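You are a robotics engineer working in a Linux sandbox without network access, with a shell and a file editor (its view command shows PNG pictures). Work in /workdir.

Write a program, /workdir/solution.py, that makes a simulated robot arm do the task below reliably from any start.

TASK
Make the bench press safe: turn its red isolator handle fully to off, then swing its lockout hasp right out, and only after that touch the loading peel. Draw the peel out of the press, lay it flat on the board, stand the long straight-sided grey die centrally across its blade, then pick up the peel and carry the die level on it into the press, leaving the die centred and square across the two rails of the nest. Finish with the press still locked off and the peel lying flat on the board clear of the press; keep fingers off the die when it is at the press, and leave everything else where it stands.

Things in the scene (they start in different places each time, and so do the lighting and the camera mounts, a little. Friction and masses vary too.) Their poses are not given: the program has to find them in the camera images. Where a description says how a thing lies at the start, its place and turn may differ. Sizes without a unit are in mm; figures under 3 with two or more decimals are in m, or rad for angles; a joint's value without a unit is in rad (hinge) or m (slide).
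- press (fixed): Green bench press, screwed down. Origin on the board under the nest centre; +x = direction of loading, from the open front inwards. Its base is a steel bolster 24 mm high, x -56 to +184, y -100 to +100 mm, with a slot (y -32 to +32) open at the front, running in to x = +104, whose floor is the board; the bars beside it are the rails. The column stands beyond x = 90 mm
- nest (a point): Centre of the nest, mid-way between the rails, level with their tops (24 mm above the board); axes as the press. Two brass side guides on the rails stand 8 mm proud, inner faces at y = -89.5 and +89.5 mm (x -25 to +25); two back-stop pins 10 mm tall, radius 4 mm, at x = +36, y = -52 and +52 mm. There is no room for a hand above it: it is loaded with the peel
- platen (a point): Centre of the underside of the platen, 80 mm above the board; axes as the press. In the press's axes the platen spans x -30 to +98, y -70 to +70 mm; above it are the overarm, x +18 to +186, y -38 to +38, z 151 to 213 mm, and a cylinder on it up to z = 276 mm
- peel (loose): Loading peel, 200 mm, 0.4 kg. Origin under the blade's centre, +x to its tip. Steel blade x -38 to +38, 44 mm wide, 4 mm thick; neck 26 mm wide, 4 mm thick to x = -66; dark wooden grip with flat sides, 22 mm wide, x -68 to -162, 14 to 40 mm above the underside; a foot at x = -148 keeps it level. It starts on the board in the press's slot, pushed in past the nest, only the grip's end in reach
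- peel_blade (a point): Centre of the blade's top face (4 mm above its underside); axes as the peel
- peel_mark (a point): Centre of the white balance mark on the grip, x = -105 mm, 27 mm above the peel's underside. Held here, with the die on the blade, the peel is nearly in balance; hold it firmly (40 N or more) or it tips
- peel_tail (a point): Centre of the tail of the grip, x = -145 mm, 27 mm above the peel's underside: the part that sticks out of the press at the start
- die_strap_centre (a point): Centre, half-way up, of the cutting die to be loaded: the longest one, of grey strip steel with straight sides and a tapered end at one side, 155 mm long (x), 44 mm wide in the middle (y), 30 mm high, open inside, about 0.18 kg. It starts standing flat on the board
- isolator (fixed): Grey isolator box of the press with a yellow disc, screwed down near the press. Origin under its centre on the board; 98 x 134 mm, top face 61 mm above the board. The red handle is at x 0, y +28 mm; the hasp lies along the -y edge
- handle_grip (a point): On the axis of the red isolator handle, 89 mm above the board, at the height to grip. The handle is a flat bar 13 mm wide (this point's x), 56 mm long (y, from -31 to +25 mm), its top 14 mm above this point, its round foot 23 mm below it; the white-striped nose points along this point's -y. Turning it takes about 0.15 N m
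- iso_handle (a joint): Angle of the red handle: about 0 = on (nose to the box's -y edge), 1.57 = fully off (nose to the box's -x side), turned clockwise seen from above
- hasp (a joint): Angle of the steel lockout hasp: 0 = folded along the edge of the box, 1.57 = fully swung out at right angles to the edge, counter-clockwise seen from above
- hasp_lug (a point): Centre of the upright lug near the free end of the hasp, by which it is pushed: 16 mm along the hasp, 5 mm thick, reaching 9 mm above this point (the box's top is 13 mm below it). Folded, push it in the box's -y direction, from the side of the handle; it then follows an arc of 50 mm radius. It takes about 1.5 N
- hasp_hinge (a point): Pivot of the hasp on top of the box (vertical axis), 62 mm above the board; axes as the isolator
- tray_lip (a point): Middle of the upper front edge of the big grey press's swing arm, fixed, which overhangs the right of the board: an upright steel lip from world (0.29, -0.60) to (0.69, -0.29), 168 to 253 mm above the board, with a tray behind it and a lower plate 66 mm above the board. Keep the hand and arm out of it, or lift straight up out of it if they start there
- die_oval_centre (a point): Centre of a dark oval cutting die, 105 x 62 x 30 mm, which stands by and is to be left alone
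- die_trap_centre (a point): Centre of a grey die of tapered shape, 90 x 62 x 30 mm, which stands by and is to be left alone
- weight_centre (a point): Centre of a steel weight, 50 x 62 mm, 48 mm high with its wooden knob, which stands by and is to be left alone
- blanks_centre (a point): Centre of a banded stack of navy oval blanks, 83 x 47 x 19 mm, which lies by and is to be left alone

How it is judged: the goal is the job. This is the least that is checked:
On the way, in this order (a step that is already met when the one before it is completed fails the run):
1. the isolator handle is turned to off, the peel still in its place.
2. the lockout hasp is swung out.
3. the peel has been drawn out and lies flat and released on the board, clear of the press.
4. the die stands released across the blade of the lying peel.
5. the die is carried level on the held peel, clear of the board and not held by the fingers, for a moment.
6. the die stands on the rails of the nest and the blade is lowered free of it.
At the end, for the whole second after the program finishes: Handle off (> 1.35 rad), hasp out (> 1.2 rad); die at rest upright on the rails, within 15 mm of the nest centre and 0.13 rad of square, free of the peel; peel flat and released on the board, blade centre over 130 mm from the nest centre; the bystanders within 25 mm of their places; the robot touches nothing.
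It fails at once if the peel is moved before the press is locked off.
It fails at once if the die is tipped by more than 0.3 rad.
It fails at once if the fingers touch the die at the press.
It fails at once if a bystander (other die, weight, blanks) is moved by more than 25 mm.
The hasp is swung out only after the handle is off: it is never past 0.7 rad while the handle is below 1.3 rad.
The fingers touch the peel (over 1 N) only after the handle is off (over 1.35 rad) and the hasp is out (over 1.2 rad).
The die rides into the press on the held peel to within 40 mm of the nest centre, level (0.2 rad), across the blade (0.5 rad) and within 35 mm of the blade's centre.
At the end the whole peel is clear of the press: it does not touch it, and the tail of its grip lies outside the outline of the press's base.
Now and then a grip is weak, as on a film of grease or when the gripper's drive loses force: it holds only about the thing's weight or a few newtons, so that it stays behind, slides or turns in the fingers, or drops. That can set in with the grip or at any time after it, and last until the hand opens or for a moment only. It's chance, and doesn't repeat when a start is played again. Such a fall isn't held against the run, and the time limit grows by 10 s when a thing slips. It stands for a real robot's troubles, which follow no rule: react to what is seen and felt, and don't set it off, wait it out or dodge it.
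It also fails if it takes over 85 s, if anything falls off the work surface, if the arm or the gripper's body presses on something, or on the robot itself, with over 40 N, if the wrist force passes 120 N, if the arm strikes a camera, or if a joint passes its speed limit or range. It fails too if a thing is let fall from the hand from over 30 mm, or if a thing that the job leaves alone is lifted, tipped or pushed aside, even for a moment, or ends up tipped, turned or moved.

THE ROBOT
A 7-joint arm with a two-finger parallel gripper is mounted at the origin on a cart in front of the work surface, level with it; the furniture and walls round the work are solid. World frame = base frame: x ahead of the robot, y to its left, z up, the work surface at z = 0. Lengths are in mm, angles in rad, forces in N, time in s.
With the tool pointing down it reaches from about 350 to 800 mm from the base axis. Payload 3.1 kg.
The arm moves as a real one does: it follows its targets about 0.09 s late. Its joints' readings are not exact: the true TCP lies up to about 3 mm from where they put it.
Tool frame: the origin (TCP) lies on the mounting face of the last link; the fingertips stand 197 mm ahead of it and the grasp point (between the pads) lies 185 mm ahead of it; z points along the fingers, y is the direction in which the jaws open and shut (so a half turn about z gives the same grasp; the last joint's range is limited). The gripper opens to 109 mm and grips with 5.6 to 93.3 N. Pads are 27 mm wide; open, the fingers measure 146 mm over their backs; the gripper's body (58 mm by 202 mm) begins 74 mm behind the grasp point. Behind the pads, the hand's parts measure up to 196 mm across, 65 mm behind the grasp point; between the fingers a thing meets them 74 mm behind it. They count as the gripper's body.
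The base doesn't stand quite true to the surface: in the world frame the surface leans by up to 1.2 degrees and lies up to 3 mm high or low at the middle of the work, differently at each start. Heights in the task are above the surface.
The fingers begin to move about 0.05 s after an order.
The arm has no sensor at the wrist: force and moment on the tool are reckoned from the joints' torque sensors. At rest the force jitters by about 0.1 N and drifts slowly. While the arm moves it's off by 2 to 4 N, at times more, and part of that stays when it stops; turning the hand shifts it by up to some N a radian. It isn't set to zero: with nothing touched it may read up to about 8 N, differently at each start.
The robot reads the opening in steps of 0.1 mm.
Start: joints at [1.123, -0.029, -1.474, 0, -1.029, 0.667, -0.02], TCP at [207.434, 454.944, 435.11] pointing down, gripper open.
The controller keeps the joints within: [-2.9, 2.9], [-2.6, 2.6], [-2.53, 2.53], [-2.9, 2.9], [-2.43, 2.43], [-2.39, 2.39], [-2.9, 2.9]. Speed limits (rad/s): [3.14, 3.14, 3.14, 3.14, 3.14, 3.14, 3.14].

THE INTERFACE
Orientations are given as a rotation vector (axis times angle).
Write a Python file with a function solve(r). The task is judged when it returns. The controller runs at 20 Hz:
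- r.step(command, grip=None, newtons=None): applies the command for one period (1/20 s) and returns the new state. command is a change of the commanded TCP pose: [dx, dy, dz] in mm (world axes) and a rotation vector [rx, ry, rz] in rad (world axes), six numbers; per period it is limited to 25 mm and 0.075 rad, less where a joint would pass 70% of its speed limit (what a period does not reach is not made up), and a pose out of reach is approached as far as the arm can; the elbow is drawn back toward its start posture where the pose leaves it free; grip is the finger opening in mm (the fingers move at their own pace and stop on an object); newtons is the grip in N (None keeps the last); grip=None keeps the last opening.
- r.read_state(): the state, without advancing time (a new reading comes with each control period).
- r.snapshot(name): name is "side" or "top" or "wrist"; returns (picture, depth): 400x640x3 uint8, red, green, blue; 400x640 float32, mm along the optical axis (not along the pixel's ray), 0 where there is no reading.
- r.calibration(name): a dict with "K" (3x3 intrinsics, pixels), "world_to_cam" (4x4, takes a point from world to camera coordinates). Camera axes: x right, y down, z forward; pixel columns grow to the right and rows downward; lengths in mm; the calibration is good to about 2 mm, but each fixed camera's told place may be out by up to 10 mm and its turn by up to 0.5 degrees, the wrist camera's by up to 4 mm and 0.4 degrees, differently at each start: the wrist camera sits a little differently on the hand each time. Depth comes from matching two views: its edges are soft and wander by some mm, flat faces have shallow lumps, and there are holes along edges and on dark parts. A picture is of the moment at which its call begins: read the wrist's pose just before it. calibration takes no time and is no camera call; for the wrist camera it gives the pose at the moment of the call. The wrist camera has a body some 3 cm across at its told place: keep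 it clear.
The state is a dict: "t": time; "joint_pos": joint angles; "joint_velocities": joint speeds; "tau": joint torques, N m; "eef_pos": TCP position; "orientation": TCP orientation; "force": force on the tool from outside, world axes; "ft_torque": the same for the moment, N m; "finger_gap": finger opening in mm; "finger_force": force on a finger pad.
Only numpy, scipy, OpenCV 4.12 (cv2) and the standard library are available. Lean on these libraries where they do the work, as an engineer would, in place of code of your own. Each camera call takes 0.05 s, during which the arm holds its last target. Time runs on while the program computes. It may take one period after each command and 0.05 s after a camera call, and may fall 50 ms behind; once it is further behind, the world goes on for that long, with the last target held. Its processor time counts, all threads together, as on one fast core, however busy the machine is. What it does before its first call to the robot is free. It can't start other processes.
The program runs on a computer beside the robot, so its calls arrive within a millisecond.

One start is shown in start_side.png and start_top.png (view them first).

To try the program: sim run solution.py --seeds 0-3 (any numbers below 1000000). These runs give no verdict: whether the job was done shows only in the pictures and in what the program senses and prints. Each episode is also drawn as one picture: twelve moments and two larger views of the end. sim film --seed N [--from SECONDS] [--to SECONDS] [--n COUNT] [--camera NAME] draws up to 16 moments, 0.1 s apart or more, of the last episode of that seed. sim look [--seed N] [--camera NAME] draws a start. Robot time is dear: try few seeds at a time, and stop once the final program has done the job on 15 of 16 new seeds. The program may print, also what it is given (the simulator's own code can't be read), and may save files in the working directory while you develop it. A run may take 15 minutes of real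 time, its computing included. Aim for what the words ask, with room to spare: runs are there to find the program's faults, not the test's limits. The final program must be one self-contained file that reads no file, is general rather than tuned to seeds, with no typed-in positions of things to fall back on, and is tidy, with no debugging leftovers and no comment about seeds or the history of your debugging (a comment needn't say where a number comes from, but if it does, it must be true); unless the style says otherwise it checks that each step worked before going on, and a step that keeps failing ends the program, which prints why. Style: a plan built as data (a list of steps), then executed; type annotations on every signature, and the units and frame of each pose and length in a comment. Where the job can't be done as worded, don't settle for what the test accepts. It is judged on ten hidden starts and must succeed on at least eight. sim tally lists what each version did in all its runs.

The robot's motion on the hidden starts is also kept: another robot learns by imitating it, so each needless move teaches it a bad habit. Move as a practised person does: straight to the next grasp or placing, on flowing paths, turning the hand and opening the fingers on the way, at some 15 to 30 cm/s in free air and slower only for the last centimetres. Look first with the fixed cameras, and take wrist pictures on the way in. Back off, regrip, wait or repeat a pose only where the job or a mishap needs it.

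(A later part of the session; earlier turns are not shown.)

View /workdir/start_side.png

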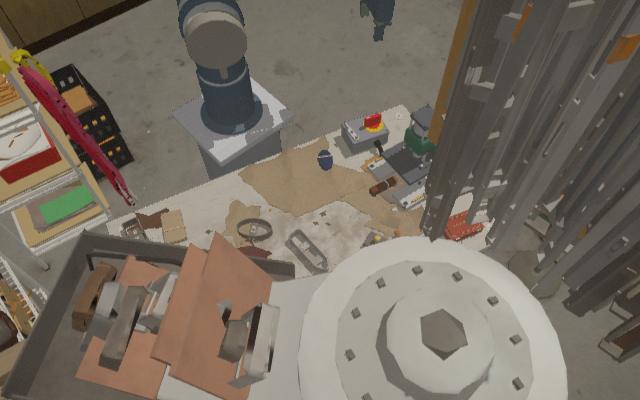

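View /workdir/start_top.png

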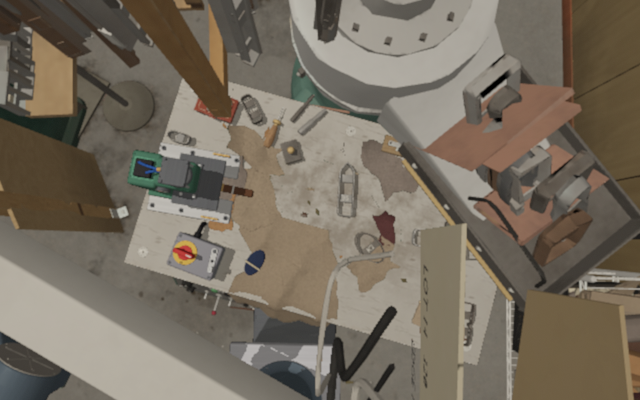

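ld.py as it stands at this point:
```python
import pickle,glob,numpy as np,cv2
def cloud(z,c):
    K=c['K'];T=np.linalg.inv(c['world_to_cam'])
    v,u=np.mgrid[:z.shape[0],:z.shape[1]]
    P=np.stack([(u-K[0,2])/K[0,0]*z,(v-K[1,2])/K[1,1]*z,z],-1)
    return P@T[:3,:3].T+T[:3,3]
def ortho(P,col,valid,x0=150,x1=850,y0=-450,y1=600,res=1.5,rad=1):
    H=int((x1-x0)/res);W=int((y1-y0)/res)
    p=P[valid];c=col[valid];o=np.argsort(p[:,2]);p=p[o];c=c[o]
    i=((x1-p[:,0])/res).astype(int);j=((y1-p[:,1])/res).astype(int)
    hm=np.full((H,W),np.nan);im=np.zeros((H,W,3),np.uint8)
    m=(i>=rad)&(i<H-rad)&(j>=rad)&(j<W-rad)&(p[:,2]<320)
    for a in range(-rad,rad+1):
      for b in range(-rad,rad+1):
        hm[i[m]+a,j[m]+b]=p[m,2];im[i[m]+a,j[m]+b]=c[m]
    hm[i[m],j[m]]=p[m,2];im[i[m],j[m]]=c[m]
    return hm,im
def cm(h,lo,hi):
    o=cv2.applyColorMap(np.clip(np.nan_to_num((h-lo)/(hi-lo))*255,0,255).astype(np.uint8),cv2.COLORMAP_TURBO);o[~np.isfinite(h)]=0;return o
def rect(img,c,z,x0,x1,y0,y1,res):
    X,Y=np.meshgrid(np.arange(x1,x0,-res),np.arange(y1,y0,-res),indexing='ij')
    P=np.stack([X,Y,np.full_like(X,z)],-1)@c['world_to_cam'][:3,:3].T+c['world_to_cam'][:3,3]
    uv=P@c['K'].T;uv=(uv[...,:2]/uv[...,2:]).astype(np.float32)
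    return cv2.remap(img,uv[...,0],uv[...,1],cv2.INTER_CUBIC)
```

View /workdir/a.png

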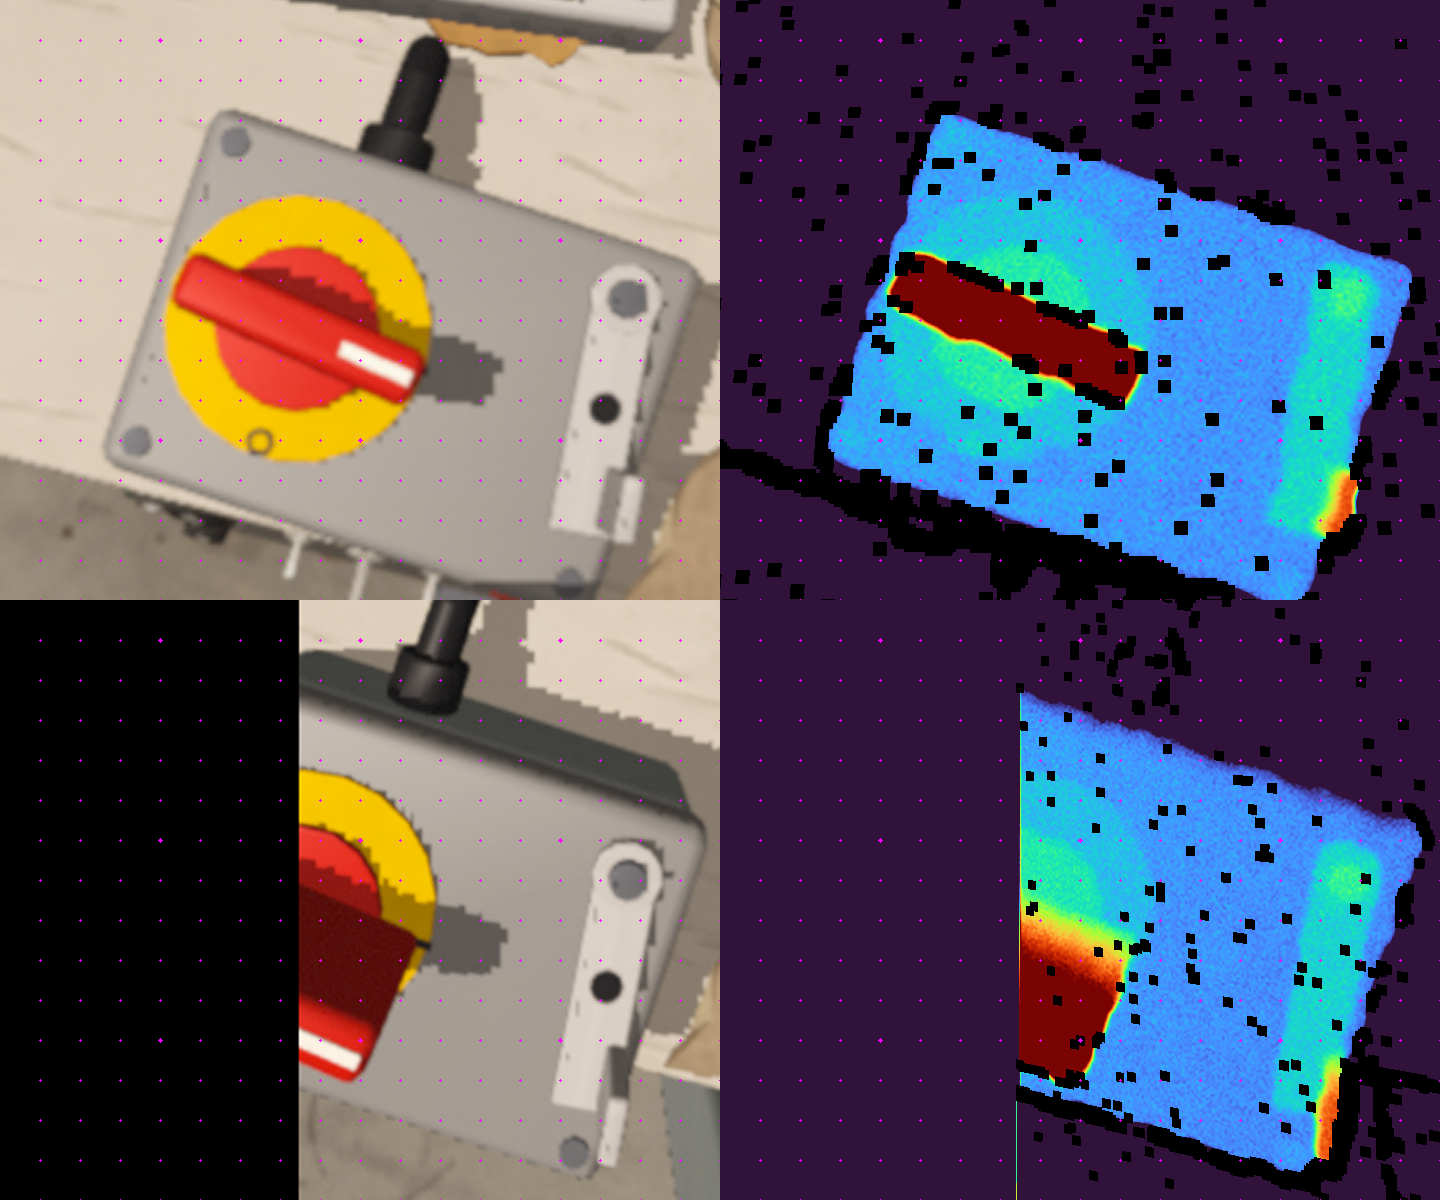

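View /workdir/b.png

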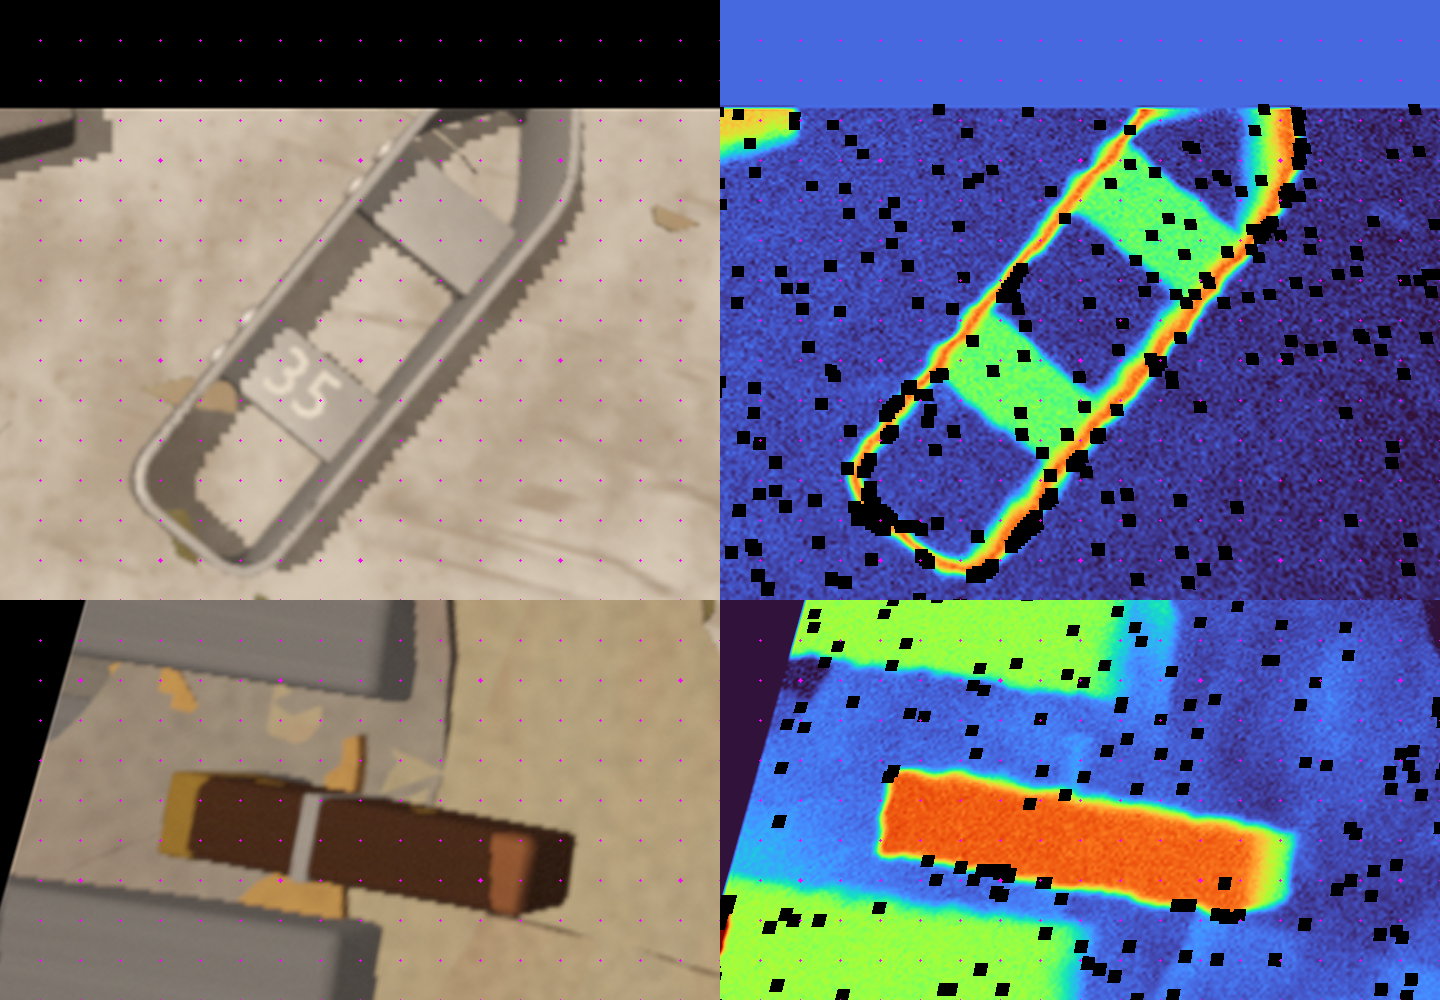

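```bash
cd /workdir; python3 - <<'E'
from ld import *
import os
from scipy.spatial.transform import Rotation as R
import numpy as np
def tool(p,z,c,s):
    P=cloud(z,c)[z>0];Rm=R.from_rotvec(s['orientation']).as_matrix();Q=(P-s['eef_pos'])@Rm
    return Q[(Q[:,2]<215)]
im=np.zeros((1000,1500,3),np.uint8)
cols=[(255,255,255),(0,0,255),(0,255,0),(255,128,0)]
for j,k in enumerate((0,3,4,5)):
    d=pickle.load(open(f'data/start{k}.pkl','rb'));Q=tool(*d['wrist'],d['state'])
    for q in Q[Q[:,2]>60]:
        try:
            im[int((q[2]-60)*4),int(450+q[1]*4)]=cols[j]; im[int((q[2]-60)*4),int(1200+q[0]*4)]=cols[j]
            if q[2]>130: im[int(800+q[0]*4),int(450+q[1]*4)]=cols[j]
        except: pass
for z in range(60,220,20): cv2.putText(im,str(z),(950,(z-60)*4),0,.4,(0,255,255));cv2.line(im,(0,(z-60)*4),(1500,(z-60)*4),(60,60,60))
for y in range(-100,101,20): cv2.putText(im,str(y),(450+y*4,650),0,.4,(0,255,255))
for y in range(-40,41,20): cv2.putText(im,str(y),(1200+y*4,650),0,.4,(0,255,255))
cv2.imwrite('a.png',im)
E
cat > mf.py <<'E'
from ld import *
import os,time
STRAP=np.array([(-77.5,-14),(-75,-19),(-70,-21),(40,-21),(58,-15),(77,-2),(77,2),(58,15),(40,21),(-70,21),(-75,19),(-77.5,14)])
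t=np.linspace(0,2*np.pi,24,endpoint=False);OVAL=np.c_[51.5*np.cos(t),30*np.sin(t)]
RES=3.;X0,X1,Y0,Y1=220.,820.,-460.,80.
def ridge(z,c):
    h=cloud(z,c)[...,2].astype(np.float32);ok=((z>0)&(h>-30)&(h<55)).astype(np.float32)
    ok=cv2.erode(ok,np.ones((1,1)))
    g=lambda s:cv2.GaussianBlur(h*ok,(0,0),s)/np.maximum(cv2.GaussianBlur(ok,(0,0),s),1e-3)
    good=cv2.GaussianBlur(ok,(0,0),1.5)>.85
    return np.clip(g(.9)-g(2.5),-3,3)*good
def edge(p):
    g=np.log(p.astype(np.float32).mean(2)+10);return np.clip(np.abs(g-cv2.medianBlur(g,5)),0,.12)
def tmpl(poly,a,plates):
    n=67;im=np.zeros((n*4,n*4),np.uint8);Rm=np.array([[np.cos(a),-np.sin(a)],[np.sin(a),np.cos(a)]])
    f=lambda q:np.round(((n*4-1)/2-(np.array(q)@Rm.T)/RES*4)[:,::-1]).astype(np.int32)
    for x in plates: cv2.fillPoly(im,[f([(x-11,-21),(x+11,-21),(x+11,21),(x-11,21)])],110)
    cv2.polylines(im,[f(poly)],True,255,6)
    im=cv2.resize(im.astype(np.float32),(n,n),interpolation=cv2.INTER_AREA)
    k=cv2.GaussianBlur(im,(0,0),1.)-cv2.GaussianBlur(im,(0,0),2.8);return k/np.linalg.norm(k)
A=np.arange(60)*np.pi/30
TS=[tmpl(STRAP,a,(-28,24)) for a in A];TO=[tmpl(OVAL,a,(0,)) for a in A[:30]]
l=[]
for k in range(24):
    if not os.path.exists(f'data/start{k}.pkl'): l.append(l[-1]*0);continue
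    d=pickle.load(open(f'data/start{k}.pkl','rb'));out=[];txt=''
    for n in('top','side'):
        p,z,c=d[n];m=rect(ridge(z,c).astype(np.float32),c,22.,X0,X1,Y0,Y1,RES)
        im=cv2.resize(cm(m,-2,3),None,fx=1.4,fy=1.4)
        for T,col in((TS,(255,255,255)),(TO,(0,0,0))):
            S=np.array([cv2.filter2D(m,-1,t,borderType=0) for t in T]);i=np.unravel_index(S.argmax(),S.shape);b=S.max()
            M=S.max(0);cv2.circle(M,(int(i[2]),int(i[1])),17,0,-1)
            txt+=f'{n} ({X1-i[1]*RES:.0f},{Y1-i[2]*RES:.0f},{i[0]*6}) {b:.1f}/{M.max():.1f}  '
            cv2.circle(im,(int(i[2]*1.4),int(i[1]*1.4)),4,col,-1)
        out.append(im)
    print(k,txt);l.append(np.hstack(out))
cv2.imwrite('b.png',np.vstack([np.hstack(l[i:i+3]) for i in range(0,18,3)]))
E
python3 mf.py
```

View /workdir/a.png

View /workdir/b.png

```text
0 top (562,-238,348) 29.1/19.3  top (592,-136,156) 24.8/18.4  side (604,-151,330) 21.9/21.6  side (580,-133,156) 39.9/18.0  
1 top (673,-82,174) 27.1/22.9  top (415,-256,54) 28.9/21.7  side (682,-97,174) 19.3/16.9  side (418,-274,54) 27.6/17.8  
2 top (628,-100,324) 31.7/25.2  top (490,-370,114) 17.7/16.3  side (436,-211,312) 29.2/26.4  side (448,-226,132) 27.4/18.1  
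3 top (517,-214,114) 24.1/21.2  top (604,-166,144) 20.7/16.6  side (529,-217,294) 34.0/31.4  side (610,-166,144) 28.8/25.6  
4 top (643,-163,354) 31.2/23.7  top (418,-223,24) 27.4/23.8  side (604,-169,0) 30.5/28.0  side (427,-232,18) 34.3/19.3  
5 top (496,-91,168) 26.5/20.1  top (505,-358,24) 21.1/19.3  side (499,-94,168) 39.3/29.3  side (418,-232,144) 28.4/20.2  
6 top (379,-283,156) 22.8/20.5  top (547,-184,6) 21.8/16.0  side (538,-178,180) 26.1/23.1  side (562,-175,0) 31.2/15.1  
7 top (526,-253,138) 26.2/22.2  top (634,-124,78) 30.5/19.8  side (634,-106,240) 23.7/21.4  side (625,-121,66) 37.1/16.9  
8 top (589,-151,0) 32.4/24.0  top (559,-151,0) 17.7/16.7  side (592,-160,0) 40.5/29.6  side (433,-274,18) 35.7/27.8  
9 top (652,-154,36) 31.1/21.6  top (628,-199,150) 15.8/14.3  side (637,-148,42) 28.0/25.0  side (430,-241,108) 28.0/14.9  
10 top (475,-157,150) 26.8/21.9  top (607,-103,84) 32.1/19.5  side (472,-148,144) 29.8/23.8  side (604,-94,78) 35.8/18.6  
11 top (427,-181,78) 25.0/19.1  top (562,-112,0) 20.4/15.2  side (451,-193,264) 38.2/27.7  side (580,-118,174) 35.2/22.3  
12 top (514,-157,198) 33.5/24.0  top (661,-130,114) 22.5/17.2  side (508,-172,198) 40.4/30.5  side (487,-178,12) 23.2/21.0  
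13 top (433,-262,162) 26.3/21.7  top (610,-151,72) 20.9/17.3  side (598,-139,252) 23.8/18.1  side (595,-157,66) 34.2/14.2  
14 top (463,-319,180) 22.0/20.9  top (571,-172,30) 29.5/18.9  side (403,-292,126) 25.6/20.0  side (571,-190,42) 35.5/16.3  
15 top (592,-136,276) 17.3/16.7  top (589,-157,90) 31.0/14.7  side (418,-262,276) 35.9/26.2  side (592,-178,84) 35.5/25.5  
16 top (619,-217,240) 25.6/20.4  top (793,-7,78) 16.7/15.6  side (487,-241,36) 20.0/18.5  side (655,-193,60) 22.0/21.6  
17 top (463,-361,336) 24.8/24.6  top (439,-349,156) 24.9/23.5  side (451,-226,198) 34.9/26.6  side (604,-154,126) 26.2/21.0  
18 top (574,-190,222) 33.8/20.9  top (496,-88,24) 22.3/17.0  side (568,-190,222) 39.7/29.6  side (490,-88,18) 30.0/22.9  
20 top (550,-187,288) 25.5/19.9  top (556,-205,108) 24.2/22.7  side (562,-184,288) 42.0/34.2  side (568,-133,174) 22.9/21.6  
21 top (592,-136,324) 30.1/25.7  top (466,-271,150) 24.5/19.6  side (577,-148,324) 38.8/27.2  side (445,-280,150) 26.2/22.1  
22 top (493,-193,42) 28.5/21.5  top (502,-304,54) 23.4/18.5  side (487,-190,42) 39.7/28.8  side (505,-172,48) 25.3/21.9  
23 top (304,-298,174) 26.9/24.5  top (586,-139,36) 23.7/17.0  side (304,-304,174) 41.1/27.5  side (577,-139,36) 37.5/19.4
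```

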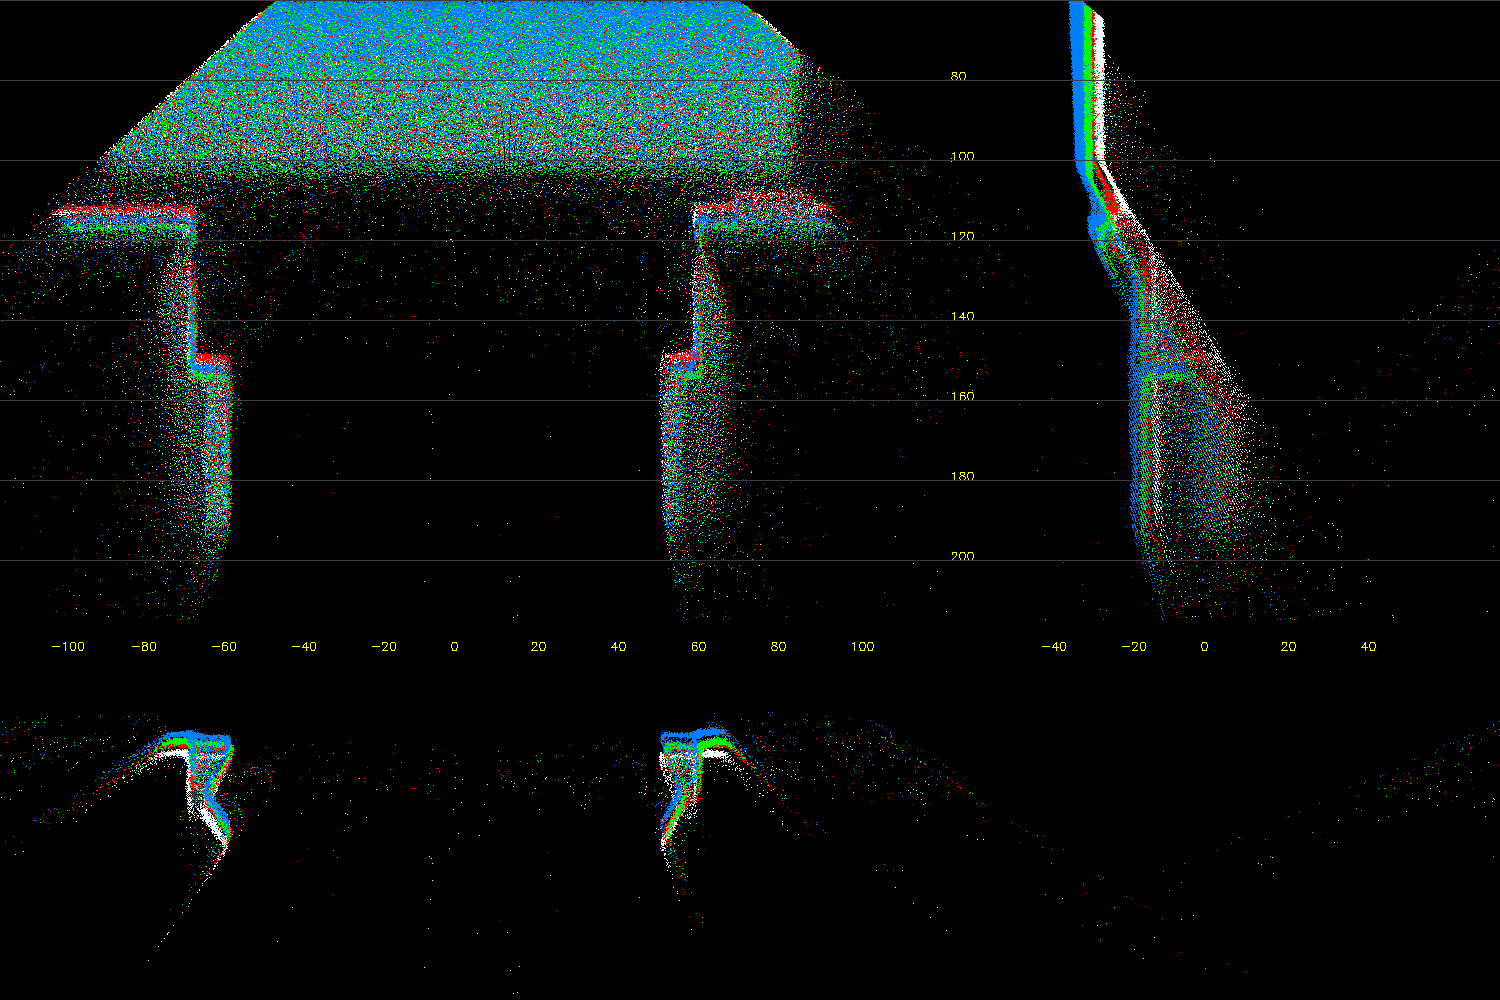

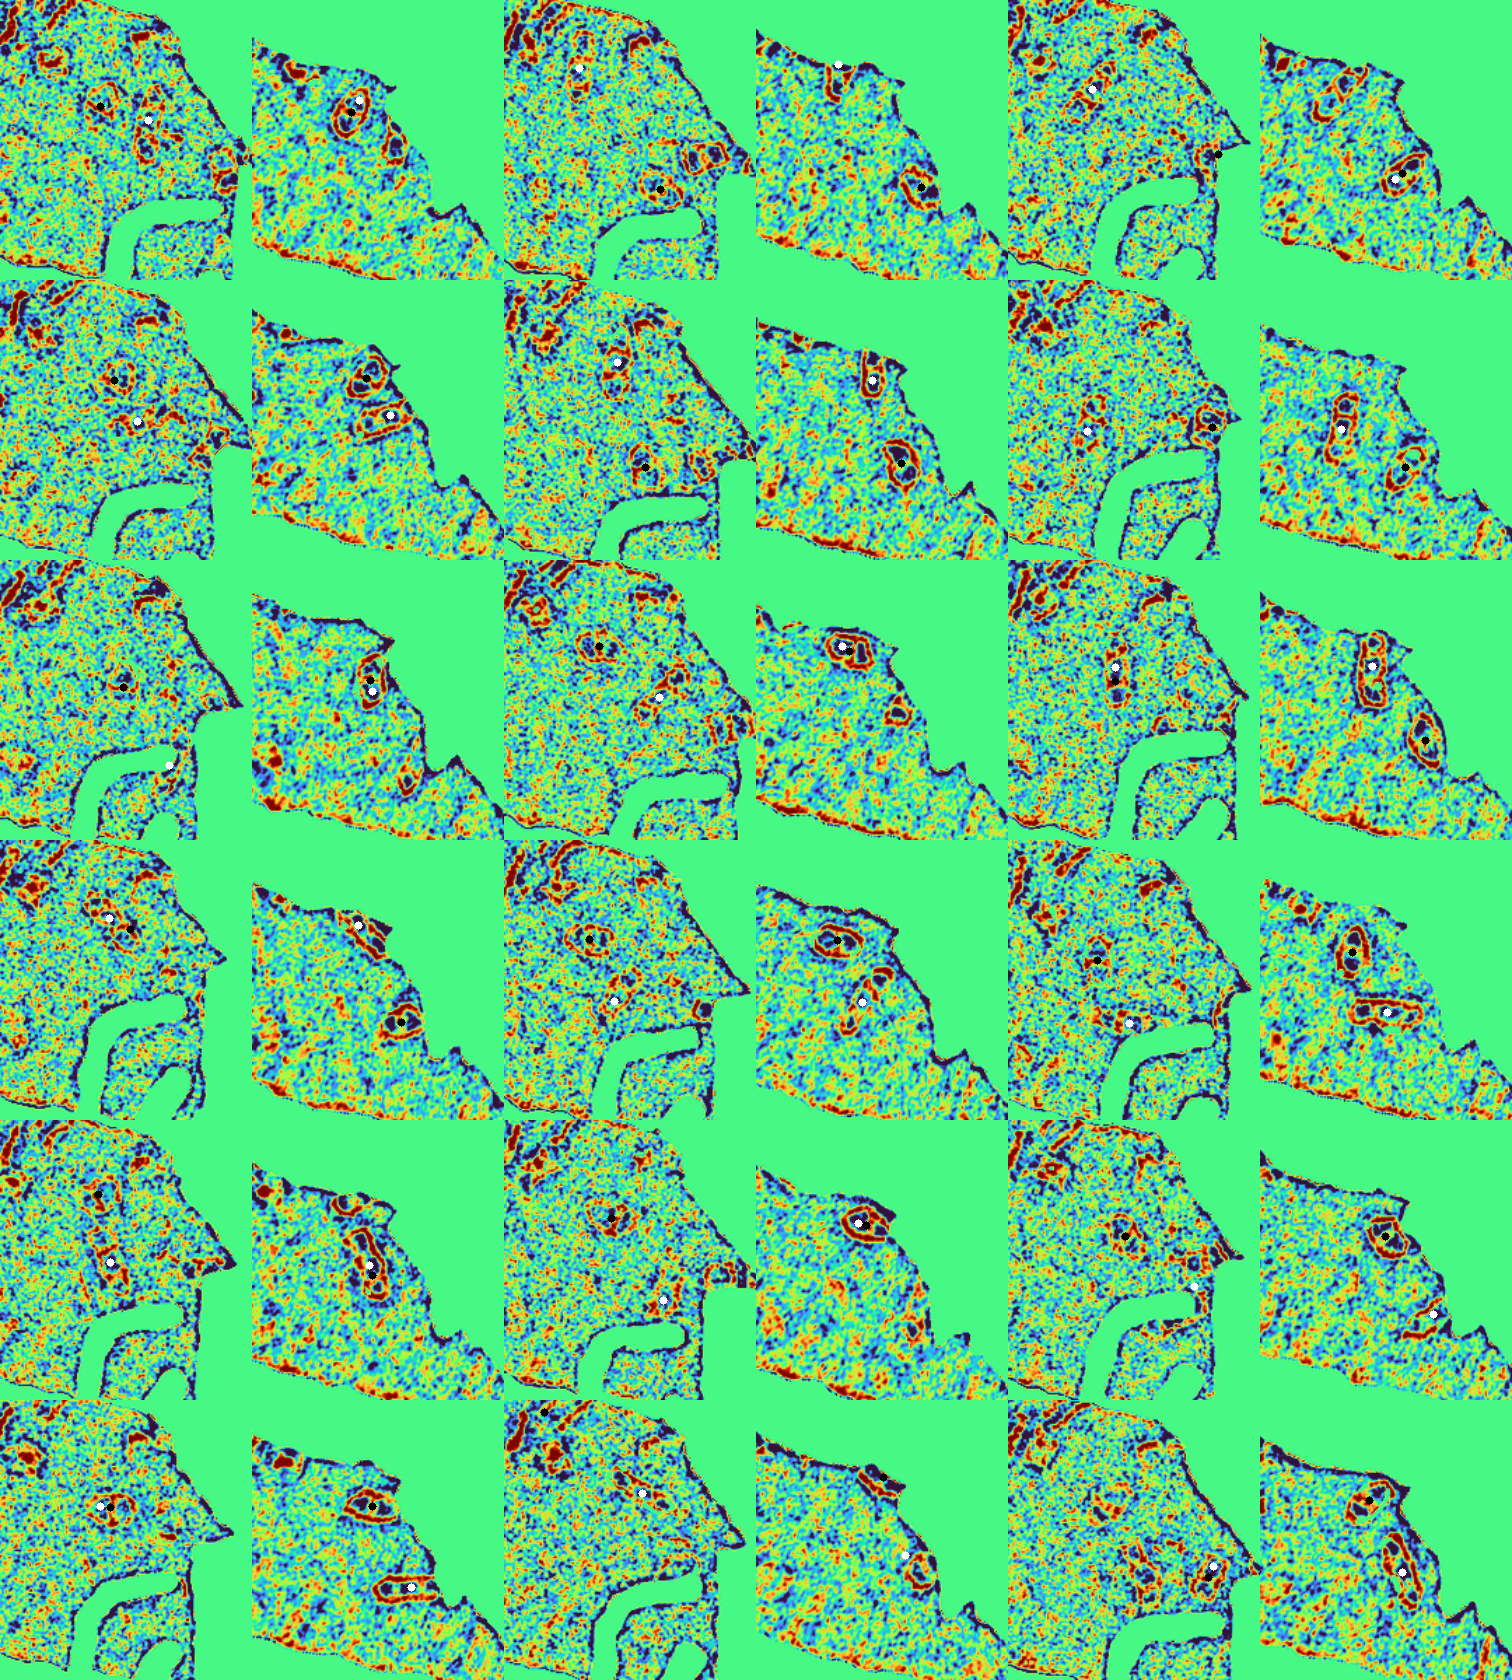

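```bash
cd /workdir; python3 - <<'E'
from ld import *
import os
from scipy.spatial.transform import Rotation as R
np.set_printoptions(precision=2,suppress=True)
def tool(p,z,c,s):
    P=cloud(z,c)[z>0];Rm=R.from_rotvec(s['orientation']).as_matrix();Q=(P-s['eef_pos'])@Rm
    return Q[(Q[:,2]<200)&(Q[:,2]>120)]
out=[]
for k in range(24):
    if not os.path.exists(f'data/start{k}.pkl'): continue
    d=pickle.load(open(f'data/start{k}.pkl','rb'));Q0=tool(*d['wrist'],d['state']);e=np.zeros(3);h=d['state']['finger_gap']/2
    for it in range(3):
        x,y,z=(Q0-e).T;w=np.abs(y)-h
        m=(z>160)&(z<188)&(w>3)&(w<12)&(x<-7);e[0]+=np.median(x[m])+13.5
        x,y,z=(Q0-e).T
        m=(z>128)&(z<145)&(w>3)&(w<15)&(x>-11)&(x<0);a,b=np.median(y[m&(y>0)]),np.median(y[m&(y<0)]);e[1]+=(a+b)/2
        x,y,z=(Q0-e).T;w=np.abs(y)-h
        m2=(z>143)&(z<157)&(w>2)&(w<7)&(x>-11)&(x<-4);e[2]+=np.median(z[m2])-150
    print(k,e,round((a-b)/2-h,2),m.sum(),m2.sum());out.append(e)
print(np.mean(out,0),np.std(out,0),np.min(out,0),np.max(out,0))
E
cat > mf2.py <<'E'
from ld import *
import os,time
STRAP=np.array([(-76.5,-14),(-74,-19),(-69,-21),(40,-21),(58,-15),(76,-2),(76,2),(58,15),(40,21),(-69,21),(-74,19),(-76.5,14)])
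t=np.linspace(0,2*np.pi,24,endpoint=False);OVAL=np.c_[51.5*np.cos(t),30*np.sin(t)]
RES=3.;X0,X1,Y0,Y1=220.,820.,-460.,80.
def prep(p,z,c):
    P=cloud(z,c);r=np.hypot(P[...,0],P[...,1]);m=(z>0)&(abs(P[...,2])<35)&(r>330)&(r<780)
    q=P[m][::7];A=np.c_[q[:,:2],np.ones(len(q))];w=np.ones(len(q))
    for i in range(6):
        co=np.linalg.lstsq(A*w[:,None],q[:,2]*w,rcond=None)[0];w=1/(1+((q[:,2]-A@co)/4)**2)
    T=np.eye(4);T[2,0]=co[0];T[2,1]=co[1];T[2,3]=co[2];T[0,2]=-co[0];T[1,2]=-co[1]
    c=dict(K=c['K'],world_to_cam=c['world_to_cam']@T);P=cloud(z,c)
    hsv=cv2.cvtColor(p,cv2.COLOR_RGB2HSV);m=(hsv[...,0]>15)&(hsv[...,0]<38)&(hsv[...,1]>150)&(hsv[...,2]>110)&(abs(P[...,2]-70)<25)&(z>0)&(P[...,1]>0)&(P[...,0]<520)&(P[...,0]>250)
    return c,P,cv2.minEnclosingCircle(P[m][:,:2].astype(np.float32))
def bp(h,ok,a,b):
    g=lambda s:cv2.GaussianBlur(h*ok,(0,0),s)/np.maximum(cv2.GaussianBlur(ok,(0,0),s),1e-3)
    return (g(a)-g(b))*(cv2.GaussianBlur(ok,(0,0),1.5)>.85)
def tmpl(poly,a,plates,pl=110):
    n=67;im=np.zeros((n*4,n*4),np.uint8);Rm=np.array([[np.cos(a),-np.sin(a)],[np.sin(a),np.cos(a)]])
    f=lambda q:np.round(((n*4-1)/2-(np.array(q)@Rm.T)/RES*4)[:,::-1]).astype(np.int32)
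    for x in plates: cv2.fillPoly(im,[f([(x-11,-21),(x+11,-21),(x+11,21),(x-11,21)])],pl)
    cv2.polylines(im,[f(poly)],True,255,6)
    im=cv2.resize(im.astype(np.float32),(n,n),interpolation=cv2.INTER_AREA)
    k=cv2.GaussianBlur(im,(0,0),1.)-cv2.GaussianBlur(im,(0,0),2.8);return k/np.linalg.norm(k)
A=np.arange(60)*np.pi/30
TS=[tmpl(STRAP,a,(-28,26)) for a in A];TO=[tmpl(OVAL,a,(0,)) for a in A[:30]]
l=[]
for k in range(24):
    if not os.path.exists(f'data/start{k}.pkl'): l.append(l[-1]*0);continue
    d=pickle.load(open(f'data/start{k}.pkl','rb'));txt='';M=0;ref=None;ims=[]
    for n in('top','side'):
        p,z,c=d[n]
        c,P,(cen,rad)=prep(p,z,c);cen=np.array(cen)
        if ref is None: ref=cen
        o=cen-ref;h=P[...,2].astype(np.float32);ok=((z>0)&(h>-30)&(h<55)).astype(np.float32)
        rr=lambda im,zz:rect(im.astype(np.float32),c,zz,X0+o[0]+.01,X1+o[0],Y0+o[1]+.01,Y1+o[1],RES)
        m=rr(np.clip(bp(h,ok,.9,2.5),-3,3),20.)
        g=np.log(p.astype(np.float32).mean(2)+10).astype(np.float32);e=np.clip(np.abs(g-cv2.medianBlur(g,5)),0,.15)*25
        m2=rr(bp(e,ok,.7,2.5),18.)
        M=M+m+m2*(1.5 if n=='top' else 1);ims+=[m,m2];txt+=f'{o.round()} {rad:.0f} '
    im=cv2.resize(cm(M,-4,8),None,fx=1.4,fy=1.4)
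    for T,col in((TS,(255,255,255)),(TO,(0,0,0))):
        S=np.array([cv2.filter2D(M,-1,t,borderType=0) for t in T]);i=np.unravel_index(S.argmax(),S.shape);b=S.max()
        Mx=S.max(0);cv2.circle(Mx,(int(i[2]),int(i[1])),22,0,-1)
        txt+=f' ({X1-i[1]*RES:.0f},{Y1-i[2]*RES:.0f},{i[0]*6}) {b:.1f}/{Mx.max():.1f}  '
        cv2.circle(im,(int(i[2]*1.4),int(i[1]*1.4)),4,col,-1)
    print(k,txt);l.append(im)
cv2.imwrite('b.png',np.vstack([np.hstack(l[i:i+6]) for i in range(0,24,6)]))
E
python3 mf2.py
```

View /workdir/b.png

```text
0 [ 2.56 -1.87 -0.33] 8.3 375 247
1 [2.19 1.94 1.04] 8.49 403 236
2 [ 3.95 -1.22  1.8 ] 8.72 400 233
3 [ 0.2  -0.86 -0.66] 8.61 341 247
4 [-0.57 -0.86  4.1 ] 8.43 229 232
5 [-2.83 -1.49  2.03] 8.14 253 246
6 [ 0.64 -1.77 -1.82] 8.8 448 252
7 [0.6  0.73 0.09] 8.36 338 253
8 [1.84 0.73 0.56] 8.82 372 236
9 [ 0.91 -2.18  0.77] 8.9 415 243
10 [2.63 1.8  2.97] 8.47 322 228
11 [ 3.81 -1.73  2.57] 8.27 411 245
12 [-0.7  -0.19 -1.59] 8.24 374 278
13 [ 1.09 -2.67  0.51] 9.12 443 251
14 [ 2.66 -1.85  1.56] 8.96 446 227
15 [1.49 1.56 0.91] 8.25 402 234
16 [ 3.35 -0.06  0.03] 8.79 440 233
17 [-1.48 -0.15 -0.66] 8.86 366 237
18 [ 2.9  -1.29 -1.33] 8.6 486 245
20 [-0.1  -0.9  -1.03] 8.2 314 245
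21 [-0.92 -0.88  0.17] 8.66 384 250
22 [ 1.8  -1.02  2.38] 8.43 382 233
23 [ 0.99 -0.91 -2.58] 8.4 465 247
[ 1.18 -0.66  0.5 ] [1.72 1.25 1.63] [-2.83 -2.67 -2.58] [3.95 1.94 4.1 ]
0 [0. 0.] 30 [-9.  5.] 37  (562,-241,348) 60.6/38.5   (592,-139,156) 84.4/27.0  
1 [0. 0.] 30 [  6. -15.] 37  (670,-79,174) 62.1/37.2   (415,-256,54) 64.8/30.0  
2 [0. 0.] 32 [3. 2.] 32  (631,-100,324) 61.8/39.3   (442,-226,138) 47.4/31.3  
3 [0. 0.] 30 [12.  3.] 33  (517,-214,114) 72.0/39.1   (604,-169,144) 72.3/38.9  
4 [0. 0.] 31 [  3. -13.] 36  (646,-163,354) 71.8/40.6   (424,-223,18) 65.6/34.5  
5 [0. 0.] 27 [-10.  -8.] 37  (505,-88,168) 70.3/40.2   (433,-226,138) 33.9/31.7  
6 [0. 0.] 24 [17. 24.] 36  (520,-199,180) 31.1/30.3   (544,-196,174) 42.2/20.3  
7 [0. 0.] 30 [ 0. -3.] 34  (529,-253,138) 66.8/46.6   (634,-124,72) 90.2/31.0  
8 [0. 0.] 28 [  7. -14.] 35  (589,-151,0) 99.5/39.2   (433,-265,18) 61.4/49.2  
9 [0. 0.] 27 [-20.   3.] 34  (649,-154,42) 73.5/29.3   (448,-241,102) 33.1/29.5  
10 [0. 0.] 25 [-3. 14.] 35  (478,-157,144) 53.9/34.7   (607,-103,84) 74.1/27.6  
11 [0. 0.] 32 [ 24. -15.] 34  (430,-184,264) 56.1/44.2   (562,-109,174) 63.5/29.9  
12 [0. 0.] 26 [ -3. -15.] 36  (517,-160,204) 98.2/55.1   (661,-127,120) 68.1/44.2  
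13 [0. 0.] 28 [-13. -14.] 36  (439,-259,162) 57.8/36.7   (613,-151,72) 71.2/28.4  
14 [0. 0.] 31 [ -1. -11.] 34  (397,-274,120) 54.3/34.6   (571,-172,42) 68.8/24.8  
15 [0. 0.] 25 [ 45. -50.] 83  (370,-208,270) 41.7/33.1   (589,-157,84) 55.9/32.7  
16 [0. 0.] 27 [3. 7.] 35  (622,-217,234) 41.8/30.6   (454,-289,126) 48.8/32.2  
17 [0. 0.] 28 [ -0. -10.] 34  (445,-211,204) 71.5/45.5   (598,-136,138) 67.7/40.2  
18 [0. 0.] 32 [ 2. -3.] 31  (574,-190,222) 91.3/37.8   (496,-88,24) 71.7/40.2  
20 [0. 0.] 31 [5. 5.] 34  (553,-184,288) 72.0/33.6   (472,-259,120) 47.0/34.7  
21 [0. 0.] 0 [401. 309.] 36  (592,-130,324) 42.0/22.6   (466,-268,150) 39.8/22.9  
22 [0. 0.] 29 [-11.   9.] 40  (493,-196,48) 44.5/32.6   (502,-304,54) 39.3/33.5  
23 [0. 0.] 33 [-8. -4.] 39  (319,-301,174) 69.6/49.5   (589,-139,36) 72.9/30.8
```

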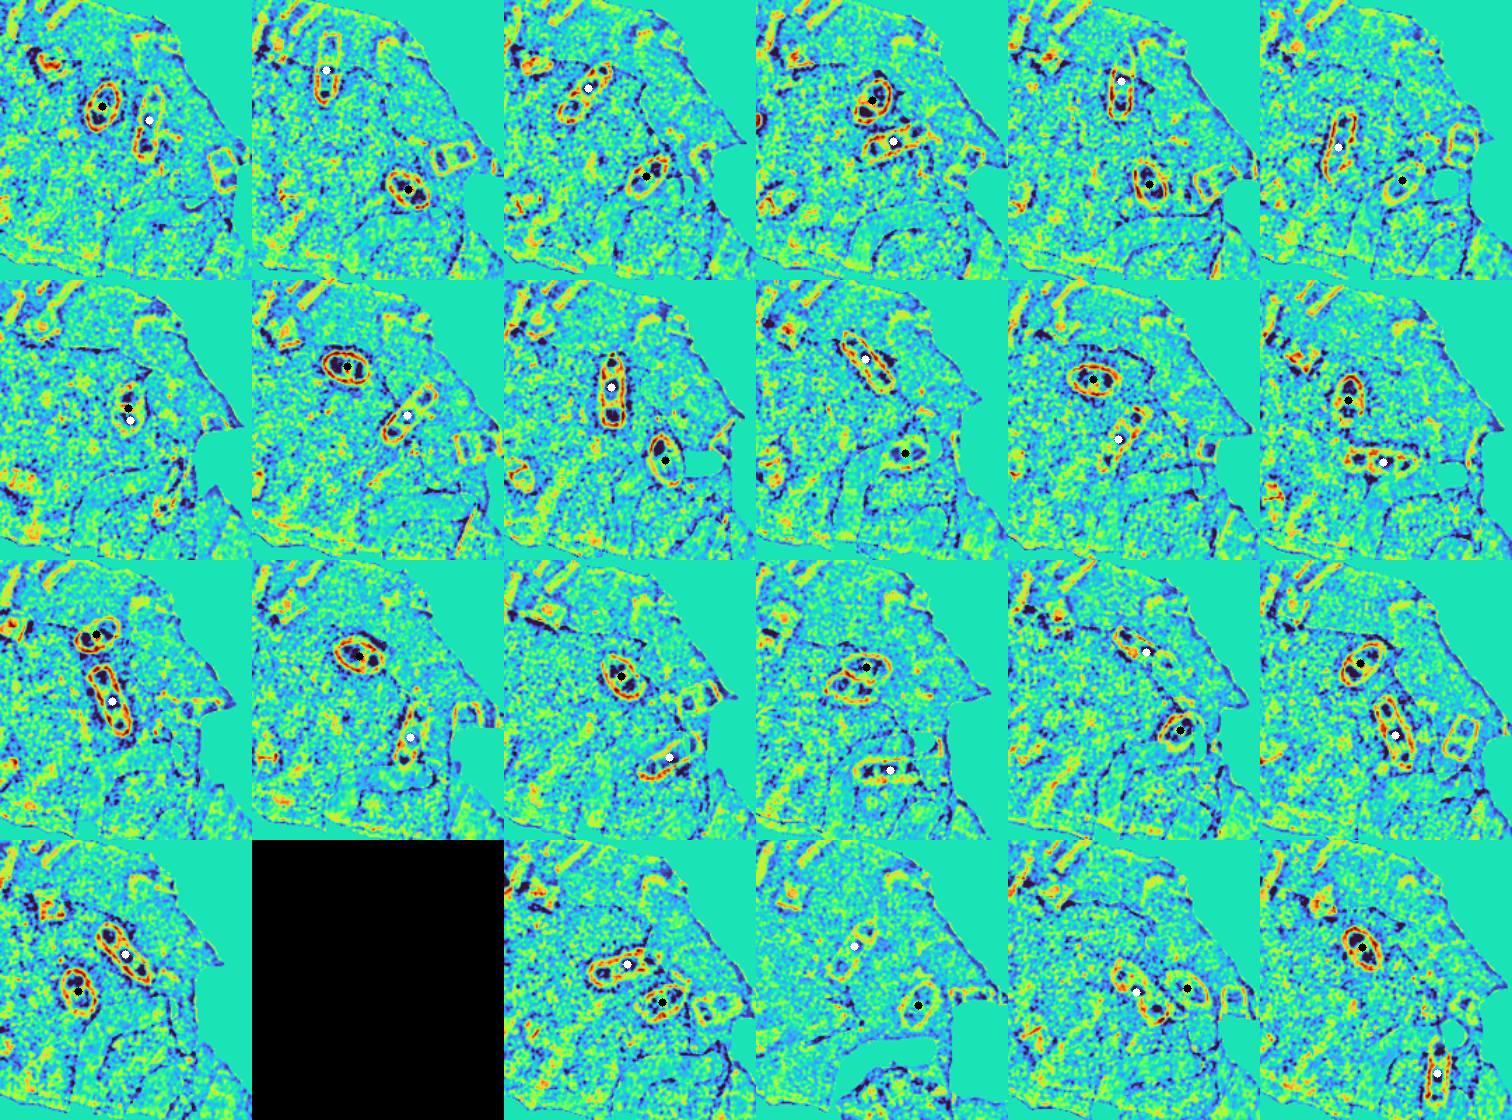

